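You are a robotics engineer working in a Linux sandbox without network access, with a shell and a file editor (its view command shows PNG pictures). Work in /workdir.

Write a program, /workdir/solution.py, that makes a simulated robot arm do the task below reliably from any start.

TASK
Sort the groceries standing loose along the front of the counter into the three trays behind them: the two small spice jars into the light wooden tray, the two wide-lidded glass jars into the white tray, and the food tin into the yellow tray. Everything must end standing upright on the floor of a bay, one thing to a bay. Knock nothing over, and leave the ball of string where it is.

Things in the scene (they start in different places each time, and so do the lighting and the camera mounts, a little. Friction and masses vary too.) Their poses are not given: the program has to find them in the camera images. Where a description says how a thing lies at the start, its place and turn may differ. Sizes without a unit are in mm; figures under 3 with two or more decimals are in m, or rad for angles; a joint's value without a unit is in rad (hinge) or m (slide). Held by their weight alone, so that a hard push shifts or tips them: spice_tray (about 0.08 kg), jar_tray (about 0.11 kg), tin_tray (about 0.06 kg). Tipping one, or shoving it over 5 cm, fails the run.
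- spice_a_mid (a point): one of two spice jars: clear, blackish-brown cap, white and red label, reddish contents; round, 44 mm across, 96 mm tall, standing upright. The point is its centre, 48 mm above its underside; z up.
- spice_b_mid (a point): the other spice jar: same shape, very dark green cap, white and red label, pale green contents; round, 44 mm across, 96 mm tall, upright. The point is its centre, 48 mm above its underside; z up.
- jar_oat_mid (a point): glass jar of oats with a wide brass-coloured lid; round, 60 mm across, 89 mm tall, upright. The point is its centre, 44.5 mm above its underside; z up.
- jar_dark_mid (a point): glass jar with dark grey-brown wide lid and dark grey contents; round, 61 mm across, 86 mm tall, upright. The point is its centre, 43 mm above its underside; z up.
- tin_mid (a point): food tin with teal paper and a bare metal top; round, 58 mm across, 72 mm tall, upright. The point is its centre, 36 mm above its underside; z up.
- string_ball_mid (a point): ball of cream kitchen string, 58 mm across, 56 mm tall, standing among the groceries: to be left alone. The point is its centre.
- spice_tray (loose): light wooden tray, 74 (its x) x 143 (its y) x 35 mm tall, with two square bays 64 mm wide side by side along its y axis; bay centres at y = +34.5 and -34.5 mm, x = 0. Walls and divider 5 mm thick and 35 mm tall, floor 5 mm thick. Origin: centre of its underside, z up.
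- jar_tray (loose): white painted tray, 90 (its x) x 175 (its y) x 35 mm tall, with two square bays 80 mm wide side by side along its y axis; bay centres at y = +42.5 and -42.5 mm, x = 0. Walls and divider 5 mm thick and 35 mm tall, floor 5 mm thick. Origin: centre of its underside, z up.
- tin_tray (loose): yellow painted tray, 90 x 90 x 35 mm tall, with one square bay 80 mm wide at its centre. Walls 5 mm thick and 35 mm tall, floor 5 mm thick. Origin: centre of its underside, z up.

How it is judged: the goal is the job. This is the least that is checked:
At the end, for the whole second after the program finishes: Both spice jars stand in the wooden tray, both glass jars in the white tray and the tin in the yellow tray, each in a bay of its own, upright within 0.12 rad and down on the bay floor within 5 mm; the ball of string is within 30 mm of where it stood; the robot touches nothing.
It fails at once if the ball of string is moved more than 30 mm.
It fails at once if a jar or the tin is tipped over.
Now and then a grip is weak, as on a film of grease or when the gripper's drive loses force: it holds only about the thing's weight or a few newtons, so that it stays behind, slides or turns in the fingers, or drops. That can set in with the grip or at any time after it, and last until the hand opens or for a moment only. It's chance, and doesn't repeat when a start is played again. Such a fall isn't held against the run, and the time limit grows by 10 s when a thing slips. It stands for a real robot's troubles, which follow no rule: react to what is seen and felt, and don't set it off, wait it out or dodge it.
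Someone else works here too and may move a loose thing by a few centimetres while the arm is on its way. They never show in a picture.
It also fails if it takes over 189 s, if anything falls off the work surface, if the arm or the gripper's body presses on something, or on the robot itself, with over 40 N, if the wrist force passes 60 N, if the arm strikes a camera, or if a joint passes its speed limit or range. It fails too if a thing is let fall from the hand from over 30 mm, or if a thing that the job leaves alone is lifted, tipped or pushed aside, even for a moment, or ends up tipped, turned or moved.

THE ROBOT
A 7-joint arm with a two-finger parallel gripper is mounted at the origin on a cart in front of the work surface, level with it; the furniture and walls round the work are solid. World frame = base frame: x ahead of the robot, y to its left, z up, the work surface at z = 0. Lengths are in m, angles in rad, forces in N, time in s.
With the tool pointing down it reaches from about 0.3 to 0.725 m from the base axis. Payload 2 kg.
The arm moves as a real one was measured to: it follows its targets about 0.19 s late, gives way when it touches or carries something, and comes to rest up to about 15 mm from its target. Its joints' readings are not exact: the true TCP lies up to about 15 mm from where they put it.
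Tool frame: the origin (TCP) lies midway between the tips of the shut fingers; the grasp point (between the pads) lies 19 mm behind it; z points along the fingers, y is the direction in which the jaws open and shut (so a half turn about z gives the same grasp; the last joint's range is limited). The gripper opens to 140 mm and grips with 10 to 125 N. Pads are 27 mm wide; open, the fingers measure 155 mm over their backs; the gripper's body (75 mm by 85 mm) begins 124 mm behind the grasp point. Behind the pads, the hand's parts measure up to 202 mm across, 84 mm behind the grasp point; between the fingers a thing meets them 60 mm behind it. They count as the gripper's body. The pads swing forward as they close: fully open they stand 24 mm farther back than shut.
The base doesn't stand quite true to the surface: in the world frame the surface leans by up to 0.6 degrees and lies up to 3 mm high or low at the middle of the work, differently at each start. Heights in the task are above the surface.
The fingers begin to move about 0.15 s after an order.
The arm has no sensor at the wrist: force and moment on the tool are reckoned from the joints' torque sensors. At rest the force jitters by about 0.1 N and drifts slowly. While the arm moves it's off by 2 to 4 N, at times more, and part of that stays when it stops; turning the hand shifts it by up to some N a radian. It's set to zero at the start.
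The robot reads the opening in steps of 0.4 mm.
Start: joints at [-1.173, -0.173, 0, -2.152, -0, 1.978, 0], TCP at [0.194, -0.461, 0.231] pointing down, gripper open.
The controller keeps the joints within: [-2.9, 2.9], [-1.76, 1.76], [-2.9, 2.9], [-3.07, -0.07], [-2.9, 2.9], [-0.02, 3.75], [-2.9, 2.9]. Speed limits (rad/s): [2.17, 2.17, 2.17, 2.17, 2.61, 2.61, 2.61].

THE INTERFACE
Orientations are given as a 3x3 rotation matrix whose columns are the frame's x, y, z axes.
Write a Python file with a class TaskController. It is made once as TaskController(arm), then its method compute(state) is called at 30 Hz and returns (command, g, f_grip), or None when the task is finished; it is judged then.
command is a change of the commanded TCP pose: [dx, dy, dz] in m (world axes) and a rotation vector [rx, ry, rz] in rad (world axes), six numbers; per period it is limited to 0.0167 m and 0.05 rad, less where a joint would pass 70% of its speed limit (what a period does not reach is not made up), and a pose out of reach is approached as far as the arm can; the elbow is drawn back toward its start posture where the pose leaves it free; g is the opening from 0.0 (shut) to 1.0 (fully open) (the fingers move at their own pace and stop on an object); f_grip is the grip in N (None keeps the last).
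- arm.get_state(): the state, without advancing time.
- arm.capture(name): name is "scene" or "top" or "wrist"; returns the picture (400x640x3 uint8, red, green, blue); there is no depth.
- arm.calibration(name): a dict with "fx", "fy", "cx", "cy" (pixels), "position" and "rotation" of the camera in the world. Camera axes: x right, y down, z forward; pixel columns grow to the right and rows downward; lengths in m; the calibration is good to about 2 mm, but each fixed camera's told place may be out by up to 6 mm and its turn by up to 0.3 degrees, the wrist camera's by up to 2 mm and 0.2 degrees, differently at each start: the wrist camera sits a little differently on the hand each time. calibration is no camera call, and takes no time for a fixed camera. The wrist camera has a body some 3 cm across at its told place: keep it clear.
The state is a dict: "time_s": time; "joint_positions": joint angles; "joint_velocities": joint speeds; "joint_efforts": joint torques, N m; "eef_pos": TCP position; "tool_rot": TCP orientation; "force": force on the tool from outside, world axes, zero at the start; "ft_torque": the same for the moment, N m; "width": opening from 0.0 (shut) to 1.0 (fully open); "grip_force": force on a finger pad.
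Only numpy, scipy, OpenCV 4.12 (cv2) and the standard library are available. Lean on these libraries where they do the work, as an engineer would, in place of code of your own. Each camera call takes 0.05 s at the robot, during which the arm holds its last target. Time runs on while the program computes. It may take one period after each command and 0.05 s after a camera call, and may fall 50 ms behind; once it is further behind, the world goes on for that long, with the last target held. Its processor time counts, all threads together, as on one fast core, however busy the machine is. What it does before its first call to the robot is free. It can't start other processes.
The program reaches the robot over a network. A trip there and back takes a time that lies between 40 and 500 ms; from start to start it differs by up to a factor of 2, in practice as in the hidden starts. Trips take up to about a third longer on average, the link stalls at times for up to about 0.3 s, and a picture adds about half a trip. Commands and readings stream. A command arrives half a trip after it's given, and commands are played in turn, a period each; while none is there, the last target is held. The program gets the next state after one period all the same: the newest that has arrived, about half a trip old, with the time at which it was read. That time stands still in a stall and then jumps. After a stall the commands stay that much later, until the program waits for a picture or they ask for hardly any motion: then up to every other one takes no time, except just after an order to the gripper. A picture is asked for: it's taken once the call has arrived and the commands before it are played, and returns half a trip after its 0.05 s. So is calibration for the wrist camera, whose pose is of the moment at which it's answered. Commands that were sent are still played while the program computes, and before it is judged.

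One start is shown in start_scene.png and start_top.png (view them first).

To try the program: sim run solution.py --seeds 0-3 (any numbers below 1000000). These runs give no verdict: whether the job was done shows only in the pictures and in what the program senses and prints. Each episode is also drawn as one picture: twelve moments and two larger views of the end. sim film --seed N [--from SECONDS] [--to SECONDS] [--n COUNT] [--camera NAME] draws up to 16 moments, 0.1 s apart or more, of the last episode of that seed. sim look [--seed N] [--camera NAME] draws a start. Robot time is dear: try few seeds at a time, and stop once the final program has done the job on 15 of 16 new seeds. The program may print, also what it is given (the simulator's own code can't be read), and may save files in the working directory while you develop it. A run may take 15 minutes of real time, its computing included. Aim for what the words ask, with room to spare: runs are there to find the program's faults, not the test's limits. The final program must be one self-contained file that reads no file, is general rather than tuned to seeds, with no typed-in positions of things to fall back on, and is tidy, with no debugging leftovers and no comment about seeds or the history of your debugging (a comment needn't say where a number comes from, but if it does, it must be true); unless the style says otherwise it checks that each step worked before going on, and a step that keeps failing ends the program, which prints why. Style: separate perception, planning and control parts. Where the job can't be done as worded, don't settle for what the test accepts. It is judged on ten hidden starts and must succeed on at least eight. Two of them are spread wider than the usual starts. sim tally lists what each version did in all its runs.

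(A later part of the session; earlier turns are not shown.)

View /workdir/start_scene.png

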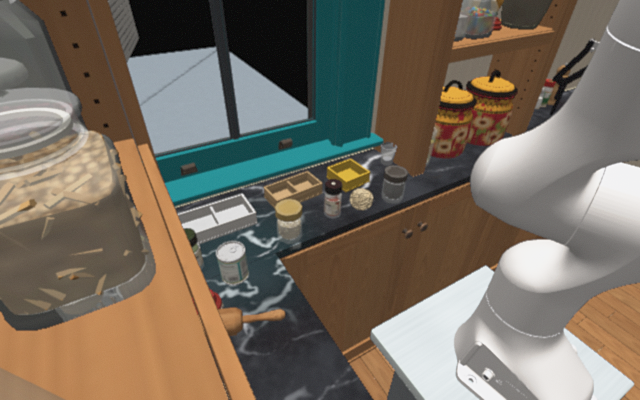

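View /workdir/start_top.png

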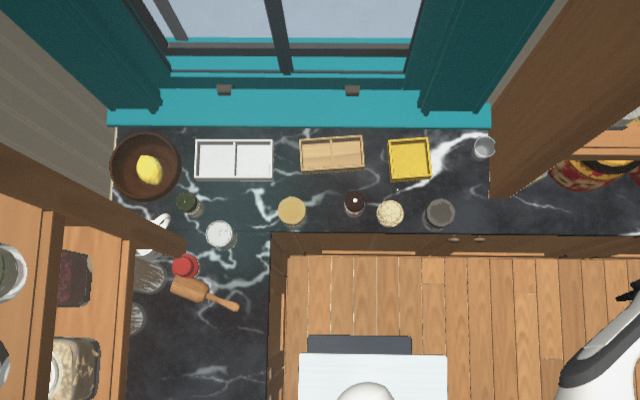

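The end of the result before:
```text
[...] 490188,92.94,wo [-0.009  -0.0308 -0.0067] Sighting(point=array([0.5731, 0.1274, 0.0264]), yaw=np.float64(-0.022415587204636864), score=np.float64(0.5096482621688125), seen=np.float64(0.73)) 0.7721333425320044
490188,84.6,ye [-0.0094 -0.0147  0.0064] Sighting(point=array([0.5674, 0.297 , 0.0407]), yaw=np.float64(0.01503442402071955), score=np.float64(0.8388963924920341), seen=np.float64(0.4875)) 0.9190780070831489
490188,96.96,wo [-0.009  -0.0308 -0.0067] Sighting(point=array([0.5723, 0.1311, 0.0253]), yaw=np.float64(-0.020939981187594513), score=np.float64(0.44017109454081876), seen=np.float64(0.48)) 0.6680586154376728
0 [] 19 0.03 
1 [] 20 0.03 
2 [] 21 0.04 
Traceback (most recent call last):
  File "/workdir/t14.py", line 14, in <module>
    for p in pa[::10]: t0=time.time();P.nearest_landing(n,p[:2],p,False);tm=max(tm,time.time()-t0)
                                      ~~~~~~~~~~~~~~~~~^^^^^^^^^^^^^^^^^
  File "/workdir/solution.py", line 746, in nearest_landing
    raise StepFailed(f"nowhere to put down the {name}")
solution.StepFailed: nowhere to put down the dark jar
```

```bash
cd /workdir && cat src/0_head.py src/3_plan.py && cat t14.py
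```

```bash
cd /workdir && cat src/4_ctrl.py src/5_task.py
```

```bash
cd /workdir && cat src/6_job.py src/2_map.py
```

```bash
cd /workdir && cat src/1_perc.py; sim tally
```

```text
"""Sort the groceries on the counter into their trays.

Perception   finds lids and tray rims in the top and wrist pictures and keeps a map of them.
Planning     chooses hand poses and paths that clear the furniture and the things on the map.
Control      follows paths, works the gripper and feels for contact.
TaskController strings these together, checking each step before it goes on.

Lengths are in m, angles in rad, forces in N. The map is in the frame of the top camera's
calibration; the arm's readings differ from it by an offset that the wrist camera measures.
A hand pose is (x, y, z, yaw, tilt): the tilt leans the hand back toward its camera.
"""
from collections import deque
from copy import copy
from dataclasses import dataclass
from itertools import combinations, product

import cv2
import numpy as np
from scipy import ndimage, sparse
from scipy.optimize import least_squares
from scipy.sparse.csgraph import dijkstra
from scipy.spatial.transform import Rotation

cv2.setNumThreads(1)


# ---------------------------------------------------------------------------- the scene

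@dataclass(frozen=True)
class Thing:
    radius: float
    height: float
    lid_radius: float
    lid_height: float    # for the string, the height of its widest outline
    colour: tuple        # CIE Lab of the lid
    spread: tuple        # how far L, a and b may stray
    tray: str = None     # None: to be left alone


@dataclass(frozen=True)
class Tray:
    size: tuple
    bays: tuple          # bay centres along the tray's y axis
    bay_width: float
    colour: tuple
    spread: tuple


THINGS = {
    "red spice": Thing(.022, .096, .0208, .096, (26, 9, 5), (12, 5.5, 6), "wooden tray"),
    "green spice": Thing(.022, .096, .0207, .096, (34, -10, 15), (12, 7, 7), "wooden tray"),
    "oat jar": Thing(.030, .089, .0296, .089, (77, 0, 37), (16, 9, 12), "white tray"),
    "dark jar": Thing(.0305, .086, .0297, .086, (50, 1, 5), (13, 4, 5), "white tray"),
    "tin": Thing(.029, .072, .0284, .072, (90, -1, 2), (13, 6, 7), "yellow tray"),
    "string": Thing(.029, .056, .0290, .030, (79, 0, 22), (15, 7, 7)),
}
TRAYS = {
    "wooden tray": Tray((.074, .143), (-.0345, .0345), .064, (88, 2, 24), (30, 9, 11)),
    "white tray": Tray((.090, .175), (-.0425, .0425), .080, (95, -1, 1), (30, 7, 8)),
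    "yellow tray": Tray((.090, .090), (0.,), .080, (88, -7, 60), (30, 14, 16)),
}
GROCERIES = [name for name, thing in THINGS.items() if thing.tray]
RIM_HEIGHT, WALL, BAY_FLOOR = .035, .005, .005
WORK_CENTRE, WORK_HALF = np.array([.48, .09]), np.array([.22, .40])   # where to search

# The kitchen's fixtures, which are the same at every start: boxes (low corner, high corner)
# and upright cylinders (x, y, radius, height).
FURNITURE = np.array([
    [(-1, .415, 0), (.402, 1, 2)],        # shelves on the left
    [(-1, .595, 0), (1, 1, 2)],           # left wall
    [(.495, -1, 0), (1, -.260, 2)],       # cupboard on the right
    [(.680, -1, 0), (1, -.095, 2)],       # window surround
    [(.680, .480, 0), (1, 1, 2)],
    [(.725, -1, 0), (1, 1, 2)],           # window
    [(.648, -1, 0), (1, 1, .045)],        # sill
])
ORNAMENTS = np.array([
    (.553, .502, .083, .072),             # fruit bowl
    (.600, -.240, .028, .075),            # drinking glass
    (.335, .397, .030, .090),             # red-capped bottle
    (.422, .497, .048, .095),             # mug
    (.290, .410, .030, .050),             # scoop
    (.277, .370, .025, .050),
    (.262, .330, .018, .035),
    (.250, .305, .015, .035),
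])
COUNTER_FRONT_X, COUNTER_WING_Y = .418, .230


class StepFailed(Exception):
    """A step did not work; the message says why."""


def turn2d(angle):
    c, s = np.cos(angle), np.sin(angle)
    return np.array([[c, -s], [s, c]])


def box_distance(points, low, high):
    beyond = np.maximum(low - points, points - high)
    return np.linalg.norm(np.maximum(beyond, 0), axis=-1) + np.minimum(beyond.max(-1), 0)


def inland(places):
    """How far places are from the counter's front edges; negative beyond them."""
    return np.maximum(places[..., 0] - COUNTER_FRONT_X, places[..., 1] - COUNTER_WING_Y)


def is_open_counter(xy):
    return (inland(xy) > 0 and all(box_distance(xy, low[:2], high[:2]) > .01 for low, high in FURNITURE)
            and (np.linalg.norm(ORNAMENTS[:, :2] - xy, axis=1) > ORNAMENTS[:, 2] + .005).all())


# ----------------------------------------------------------------------------- planning

GRASP_BACK = .019            # from the TCP back to the grasp point, which hand poses refer to
FULL_OPENING = .140
JAW_SPARE = .032             # opening beyond a thing's width on the way down to it
RELEASE_SPARE = .020
TRAVEL_Z = .155              # the empty hand clears everything on the counter at this height
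CARRY_GAP = .015             # under a carried thing, over what it passes
SIDE_GAP = .018              # beside a carried thing
GOOD_CLEARANCE, LEAST_CLEARANCE = .020, -.006    # the spheres are larger than the parts they cover
WRIST_MIN_RADIUS = .19       # from the base axis
YAWS = np.radians(np.arange(-135, 136, 15))
TILTS = (0., .15, .3)
STEEP_TILTS = (.45, .6)      # only to fetch a thing out of a corner: trays are seen too slantwise from these
PARK = np.array([.276, -.33, .20, -.87, 0.])    # out of the top camera's way


def grasp_height(thing):
    return max(thing.height - .025, .057)


def hand_rotation(yaw, tilt):
    cy, sy, ct, st = np.cos(yaw), np.sin(yaw), np.cos(tilt), np.sin(tilt)
    rows = [[cy * ct, sy, cy * st], [sy * ct, -cy, sy * st], [st, 0 * st, -ct]]
    return np.moveaxis(np.array(rows), (0, 1), (-2, -1))


def finger_spheres(opening):
    """Spheres (x, y, z, radius) that cover the fingers, in tool axes about the grasp point."""
    tip = GRASP_BACK - .024 * (opening / FULL_OPENING) ** 2.5
    spheres = []
    for side in (-1, 1):
        for back in (.005, .016, .028, .041, .055):
            radius = .0045 + .08 * back
            spheres += [(x * (.0145 - radius), side * (opening / 2 + radius), tip - back, radius) for x in (-1, 0, 1)]
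        spheres += [(x, side * (opening / 2 + .006), tip - .068, .009) for x in (-.012, .012)]
        knuckle = np.array([0, side * (opening / 2 + .013), tip - .078, .021])
        spheres += list(np.linspace(knuckle, (0, side * .045, -.15, .022), 4))
        spheres += list(np.linspace((0, side * opening / 2, tip - .085, .017), (0, side * .012, -.135, .02), 3))
    return np.array(spheres)


# Gripper body, flange, camera and last joint, given like the fingers' spheres.
HAND_SPHERES = np.array([(0, 0, -.15, .05), (0, 0, -.2, .05), (0, 0, -.26, .055), (.045, .045, -.25, .04),
                         (-.085, -.021, -.21, .035), (0, 0, -.33, .055), (0, 0, -.38, .055)])


def arm_spheres(poses, rotations):
    """Centres and radii of spheres that cover wrist and forearm, with the elbow straight up."""
    def unit(v):
        return v / np.linalg.norm(v, axis=-1, keepdims=True)

    upper, fore, kink = np.hypot(.316, .0825), np.hypot(.384, .0825), np.arctan2(.0825, .384)
    axis = rotations[:, :, 2]
    head = poses[:, :3] - (.351 - GRASP_BACK) * axis
    wrist = head - .088 * unit(head * (1, 1, 0))
    for _ in range(3):
        reach, rise = np.linalg.norm(wrist[:, :2], axis=1), wrist[:, 2] - .333
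        span = np.hypot(reach, rise)
        bend = np.arccos(np.clip((span ** 2 + fore ** 2 - upper ** 2) / (2 * span * fore), -1, 1))
        pitch = np.arctan2(rise, reach) - bend - kink
        forearm = np.c_[unit(wrist[:, :2]) * np.cos(pitch)[:, None], np.sin(pitch)]
        left = unit(np.cross(forearm, axis))
        wrist = head - .088 * np.cross(axis, left)
    # Each part: how far back along the forearm, how far to its left, radius.
    parts = np.array([(0, 0, .06), (0, .078, .057), (.08, .085, .045), (.16, .06, .05), (.25, 0, .07)])
    centres = wrist[:, None] - parts[:, :1] * forearm[:, None] + parts[:, 1:2] * left[:, None]
    return centres, parts[:, 2]


def polyline(points, spacing=.004):
    """Evenly spaced poses along straight pieces, counting turns as travel."""
    points = np.array(points)
    along = path_length(points)
    s = np.linspace(0, along[-1], int(along[-1] / spacing) + 2)
    return np.stack([np.interp(s, along, column) for column in points.T], 1)


def path_length(poses):
    steps = np.diff(poses, axis=0) * np.array([1, 1, 1, .25, .5])[:poses.shape[1]]
    return np.r_[0, np.cumsum(np.linalg.norm(steps, axis=1) + 1e-9)]


def rounded(path, sigma):
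    """The path with its corners rounded and its ends kept."""
    pad = int(4 * sigma) + 1
    padded = np.pad(path, ((pad, pad), (0, 0)), "reflect", reflect_type="odd")
    return ndimage.gaussian_filter1d(padded, sigma, axis=0)[pad:-pad]


def with_turn(positions, start, end, window):
    """Poses along the positions that turn from one pose to the other within a share of the way."""
    share = np.clip((np.linspace(0, 1, len(positions)) - window[0]) / (window[1] - window[0]), 0, 1)
    share = share * share * (3 - 2 * share)
    return np.c_[positions, start[3:] + share[:, None] * (end[3:] - start[3:])]


class Planner:
    TURN_WINDOWS = ((0, 1), (0, .55), (.45, 1), (.3, .7))

    def __init__(self, world):
        self.world = world

    def cylinders(self, without=None):
        standing = [(*xy, THINGS[name].radius, THINGS[name].height + self.world.floor_under(name))
                    for name, xy in self.world.things.items() if name != without]
        return np.array(standing + list(ORNAMENTS))

    @staticmethod
    def arm_room(poses, opening):
        """For each pose, the least room between the robot and the furniture or its own limits."""
        rotations = hand_rotation(poses[:, 3], poses[:, 4])
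        spheres = np.r_[finger_spheres(opening), HAND_SPHERES]
        hand = poses[:, None, :3] + spheres[:, :3] @ rotations.transpose(0, 2, 1)
        arm, arm_radii = arm_spheres(poses, rotations)
        centres, radii = np.concatenate([hand, arm], 1), np.r_[spheres[:, 3], arm_radii + .012]
        room = np.min([box_distance(centres, *box) - radii for box in FURNITURE], axis=(0, 2))
        room = np.minimum(room, np.linalg.norm(arm[:, 0, :2], axis=1) - WRIST_MIN_RADIUS)
        wound_up = np.abs(np.arctan2(poses[:, 1], poses[:, 0]) - poses[:, 3]) > 2.4    # the last joint's range
        return np.where(wound_up, -1., room)

    def finger_room(self, poses, opening, without):
        """For each pose, the least room between the fingers and what stands on the counter."""
        fingers = finger_spheres(opening)
        centres = poses[:, None, :3] + fingers[:, :3] @ hand_rotation(poses[:, 3], poses[:, 4]).transpose(0, 2, 1)
        room = np.full(len(poses), np.inf)
        for x, y, radius, height in self.cylinders(without):
            aside = np.hypot(centres[..., 0] - x, centres[..., 1] - y) - radius
            gap = np.hypot(np.maximum(aside, 0), np.maximum(centres[..., 2] - height, 0)) - fingers[:, 3]
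            room = np.minimum(room, gap.min(1))
        return room

    def column_room(self, xy, z, opening, name, tilt):
        """For each yaw, the least clearance on the way straight down to a place."""
        heights = (z, z + .025, TRAVEL_Z)
        poses = np.array([(*xy, height, yaw, tilt) for yaw in YAWS for height in heights])
        room = np.minimum(self.arm_room(poses, opening), self.finger_room(poses, opening, name))
        return room.reshape(len(YAWS), -1).min(1)

    def pick_room(self, name, tilt):
        thing = THINGS[name]
        return self.column_room(self.world.things[name], grasp_height(thing), 2 * thing.radius + JAW_SPARE, name, tilt)

    def place_room(self, name, xy, tilt):
        thing = THINGS[name]
        return self.column_room(xy, grasp_height(thing) + BAY_FLOOR, 2 * thing.radius + RELEASE_SPARE, name, tilt)

    @staticmethod
    def crowding(room):
        shortfall = np.maximum(GOOD_CLEARANCE - room, 0) / GOOD_CLEARANCE
        return 2 * shortfall + 4 * shortfall ** 2

    def choose_grasp(self, name, target, yaw_now):
        """(cost, room, yaw, tilt) of the best grasp, bearing in mind the release at `target`."""
        options = []
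        for tilt in TILTS:
            room = self.pick_room(name, tilt)
            onward = (self.crowding(self.place_room(name, target, tilt))
                      + .15 * np.abs(YAWS - YAWS[:, None])).min(1)
            cost = self.crowding(room) + onward + .1 * np.abs(YAWS - yaw_now) + tilt
            best = cost.argmin()
            options.append((cost[best], room[best], YAWS[best], tilt))
        choice = min(options)
        for tilt in STEEP_TILTS:
            if choice[1] < .012:
                room = self.pick_room(name, tilt)
                best = room.argmax()
                if room[best] > choice[1] + .003:
                    choice = (self.crowding(room[best]) + 2, room[best], YAWS[best], tilt)
        return choice

    def choose_release_yaw(self, name, target, yaw_now, tilt):
        return YAWS[(self.crowding(self.place_room(name, target, tilt)) + .15 * np.abs(YAWS - yaw_now)).argmin()]

    def choose_job(self, pose):
        """(name, bay number) of the move that has the most room and the safest way."""
        options = []
        for name in GROCERIES:
            if name in self.world.things and not self.world.is_sorted(name):
                xy = self.world.things[name]
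                for bay in self.world.free_bays(name):
                    target = self.world.bay_centres(THINGS[name].tray)[bay]
                    way = self.route(name, xy, target)[1]
                    options.append((.7 * way + .3 * np.linalg.norm(xy - pose[:2]), name, bay, target))
        if not options:
            raise StepFailed("no free bay for what is left")
        best = (np.inf,)
        for cost, name, bay, target in sorted(options, key=lambda option: option[:3]):
            if cost < best[0]:
                best = min(best, (cost + self.choose_grasp(name, target, pose[3])[0], name, bay))
        return best[1:]

    def height_to_clear(self, name, places, gap=SIDE_GAP):
        """The top of whatever a thing carried over these places would come within `gap` of."""
        reach, top = THINGS[name].radius + gap, np.zeros(places.shape[:-1])
        for x, y, radius, height in self.cylinders(name):
            top = np.maximum(top, height * (np.linalg.norm(places - (x, y), axis=-1) < radius + reach))
        for tray, (xy, yaw) in self.world.trays.items():
            corner = np.array(TRAYS[tray].size) / 2
            top = np.maximum(top, RIM_HEIGHT * (box_distance((places - xy) @ turn2d(yaw), -corner, corner) < reach))
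        for low, high in FURNITURE:
            top = np.maximum(top, high[2] * (box_distance(places, low[:2], high[:2]) < reach))
        return top

    def route(self, name, start, end, penalty=None):
        """The way to carry a thing, and its cost: over bare counter, and round what is tall."""
        step = .006
        places = grid(WORK_HALF, step) + WORK_CENTRE
        top = np.minimum(self.height_to_clear(name, places, SIDE_GAP + .004), .2)
        cost = 1 + (top / .035) ** 3 + 7 * (self.height_to_clear(name, places, .003) > 0)
        cost = ndimage.gaussian_filter(cost, .8) + (np.clip(.06 - inland(places), 0, None) / .02) ** 3
        if penalty:
            coarse = penalty(places[::4, ::4].reshape(-1, 2)).reshape(places[::4, ::4].shape[:2])
            cost += ndimage.map_coordinates(coarse, np.indices(cost.shape) / 4, order=1, mode="nearest")
        index = np.arange(cost.size).reshape(cost.shape)
        a = np.concatenate([v.ravel() for v in (index[:-1], index[:, :-1], index[:-1, :-1], index[:-1, 1:])])
        b = np.concatenate([v.ravel() for v in (index[1:], index[:, 1:], index[1:, 1:], index[1:, :-1])])
        cost, places = cost.ravel(), places.reshape(-1, 2)
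        edges = (cost[a] + cost[b]) / 2 * np.linalg.norm(places[a] - places[b], axis=1)
        node, goal = (np.linalg.norm(places - p, axis=1).argmin() for p in (start, end))
        total, onward = dijkstra(sparse.csr_matrix((edges, (a, b)), (cost.size,) * 2), False, goal, True)
        nodes = [node]
        while nodes[-1] != goal:
            nodes.append(onward[nodes[-1]])
        return rounded(polyline([start, *places[nodes[1:-1]], end]), 2.5), total[node]

    def carry(self, name, start, target, hang):
        """Poses that carry a thing, `hang` below the grasp point, as low as is safe to above `target`."""
        opening, release_yaw = 2 * THINGS[name].radius, self.choose_release_yaw(name, target, start[3], start[4])

        def poses_over(places, z):
            gone, left = (np.linalg.norm(places - end, axis=1) for end in (start[:2], target))
            yaw = start[3] + (release_yaw - start[3]) * gone / (gone + left + 1e-9)
            return np.c_[places, np.broadcast_to(z, yaw.shape), yaw, np.full_like(yaw, start[4])]

        def penalty(places):
            return 3 * self.crowding(self.arm_room(poses_over(places, hang + .05), opening) - .006)

        places = self.route(name, start[:2], target, penalty)[0]
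        top = np.clip(self.height_to_clear(name, places), RIM_HEIGHT, .11)
        path = poses_over(places, top + np.where(top > RIM_HEIGHT, CARRY_GAP + .005, CARRY_GAP) + hang)
        if self.arm_room(path, opening).min() < LEAST_CLEARANCE - .004:
            raise StepFailed(f"no way to carry the {name} past the furniture")
        for _ in range(8):
            tight = self.finger_room(path, opening, name) < CARRY_GAP
            if not tight.any():
                break
            path[tight, 2] += .006
        raised = ndimage.maximum_filter1d(path[:, 2], 13, mode="nearest")
        path[:, 2] = ndimage.gaussian_filter1d(raised, 2.5, mode="nearest")
        return path

    def room_to_stand(self, name, places, yaw, tilt, spare):
        """For each place, the room for a hand that is round a thing standing there."""
        poses = np.c_[places, np.tile((grasp_height(THINGS[name]), yaw, tilt), (len(places), 1))]
        opening = 2 * THINGS[name].radius + spare
        return np.minimum(self.arm_room(poses, opening), self.finger_room(poses, opening, name))

    def staging_place(self, name, pose, target):
        """A place in the open, on the way to `target`, where a thing can be stood and gripped afresh."""
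        places = grid(WORK_HALF, .015).reshape(-1, 2) + WORK_CENTRE
        places = places[(self.height_to_clear(name, places, .015) == 0) & (inland(places) > .042)]
        if not len(places):
            raise StepFailed(f"nowhere to stand the {name}")
        release = self.room_to_stand(name, places, *pose[3:], RELEASE_SPARE)
        regrip = np.max([self.room_to_stand(name, places, yaw, TILTS[1], JAW_SPARE) for yaw in YAWS[3:-3:3]], 0)
        detour = 3 * np.linalg.norm(places - pose[:2], axis=1) + np.linalg.norm(places - target, axis=1)
        return places[(self.crowding(release) + self.crowding(regrip - .01) + detour).argmin()]

    def nearest_landing(self, name, xy, pose, use_bays):
        """(xy, floor height) of the nearest place where a thing can be stood: bare counter or a free bay."""
        places = grid(.12, .006).reshape(-1, 2) + xy
        bare = places[(self.height_to_clear(name, places, .005) == 0) & (inland(places) > THINGS[name].radius - .005)]
        bare = bare[self.room_to_stand(name, bare, *pose[3:], RELEASE_SPARE) > 0]
        options = [(np.linalg.norm(p - xy), p, 0.) for p in bare]
        for number in self.world.free_bays(name) if use_bays else ():
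            centre = self.world.bay_centres(THINGS[name].tray)[number]
            options.append((np.linalg.norm(centre - xy) - .01, centre, BAY_FLOOR))
        passable = max(RIM_HEIGHT, self.height_to_clear(name, xy, .004))
        for _, place, floor in sorted(options, key=lambda option: option[0]):
            if self.height_to_clear(name, np.linspace(xy, place, 12)[2:], .004).max() <= passable:
                return place, floor
        raise StepFailed(f"nowhere to put down the {name}")

    def transit(self, start, end, opening):
        """Poses that take the empty hand from one raised pose to another."""
        def inward(pose):
            """The nearest position well clear of the furniture."""
            return np.r_[min(pose[0], .42 + .12 * (pose[1] > -.2)), np.clip(pose[1], -.12, .26), pose[2]]

        middle = (start[:3] + end[:3]) / 2
        at_start, at_end = self.arm_room(np.array([start, end]), opening)
        enough = min(GOOD_CLEARANCE + .01, at_start - .002, at_end - .002)
        detours = [], [inward(middle)], [inward(start), inward(end)], [np.r_[.44, inward(middle)[1:]]]
        options = []
        for via, window in product(detours, self.TURN_WINDOWS):
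            positions = rounded(polyline([start[:3], *via, end[:3]], .006), 3)
            if len(positions) < 30:
                positions = polyline(positions, path_length(positions)[-1] / 30)
            path = with_turn(positions, start, end, window)
            options.append((self.arm_room(polyline(path, .015), opening).min(), path))
            if options[-1][0] >= enough:
                break
        room, path = max(options, key=lambda option: option[0])
        if room < min(LEAST_CLEARANCE, at_start) - .004:
            raise StepFailed("no way past the furniture")
        return path


from u import *
from solution import *
import time
tops,c=pickle.load(open('d/tops.pkl','rb'))
for k,im in enumerate(tops):
    w=WorldMap();m=w.survey(View(im,c,c['position'],c['rotation']));P=Planner(w)
    pose=np.array([.194,-.461,.25,-1.173,0]);txt='';least=1;tm=0
    while not all(map(w.is_sorted,GROCERIES)):
        n,b=P.choose_job(pose);th=THINGS[n];tg=w.bay_centres(th.tray)[b]
        _,room,yaw,tilt=P.choose_grasp(n,tg,pose[3]);e=np.array([*w.things[n],TRAVEL_Z,yaw,tilt])
        op=2*th.radius+JAW_SPARE;tr=P.transit(pose,e,op);e[2]=grasp_height(th)
        if tilt>.31: t0=time.time();tg=P.staging_place(n,e,tg);txt+=' stage %s %.2f %s->%s r%d %.2fs'%(n,tilt,e[:2].round(2),tg.round(2),room*1e3,time.time()-t0)
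        pa=P.carry(n,e,tg,e[2]);pose=pa[-1].copy();least=min(least,room,P.arm_room(pa,op).min(),P.arm_room(tr,op).min())
        for p in pa[::10]: t0=time.time();P.nearest_landing(n,p[:2],p,False);tm=max(tm,time.time()-t0)
        w.things[n]=tg;pose[2]=TRAVEL_Z
    P.transit(pose,PARK,op);print(k,m,int(least*1e3),'%.2f'%tm,txt)
```

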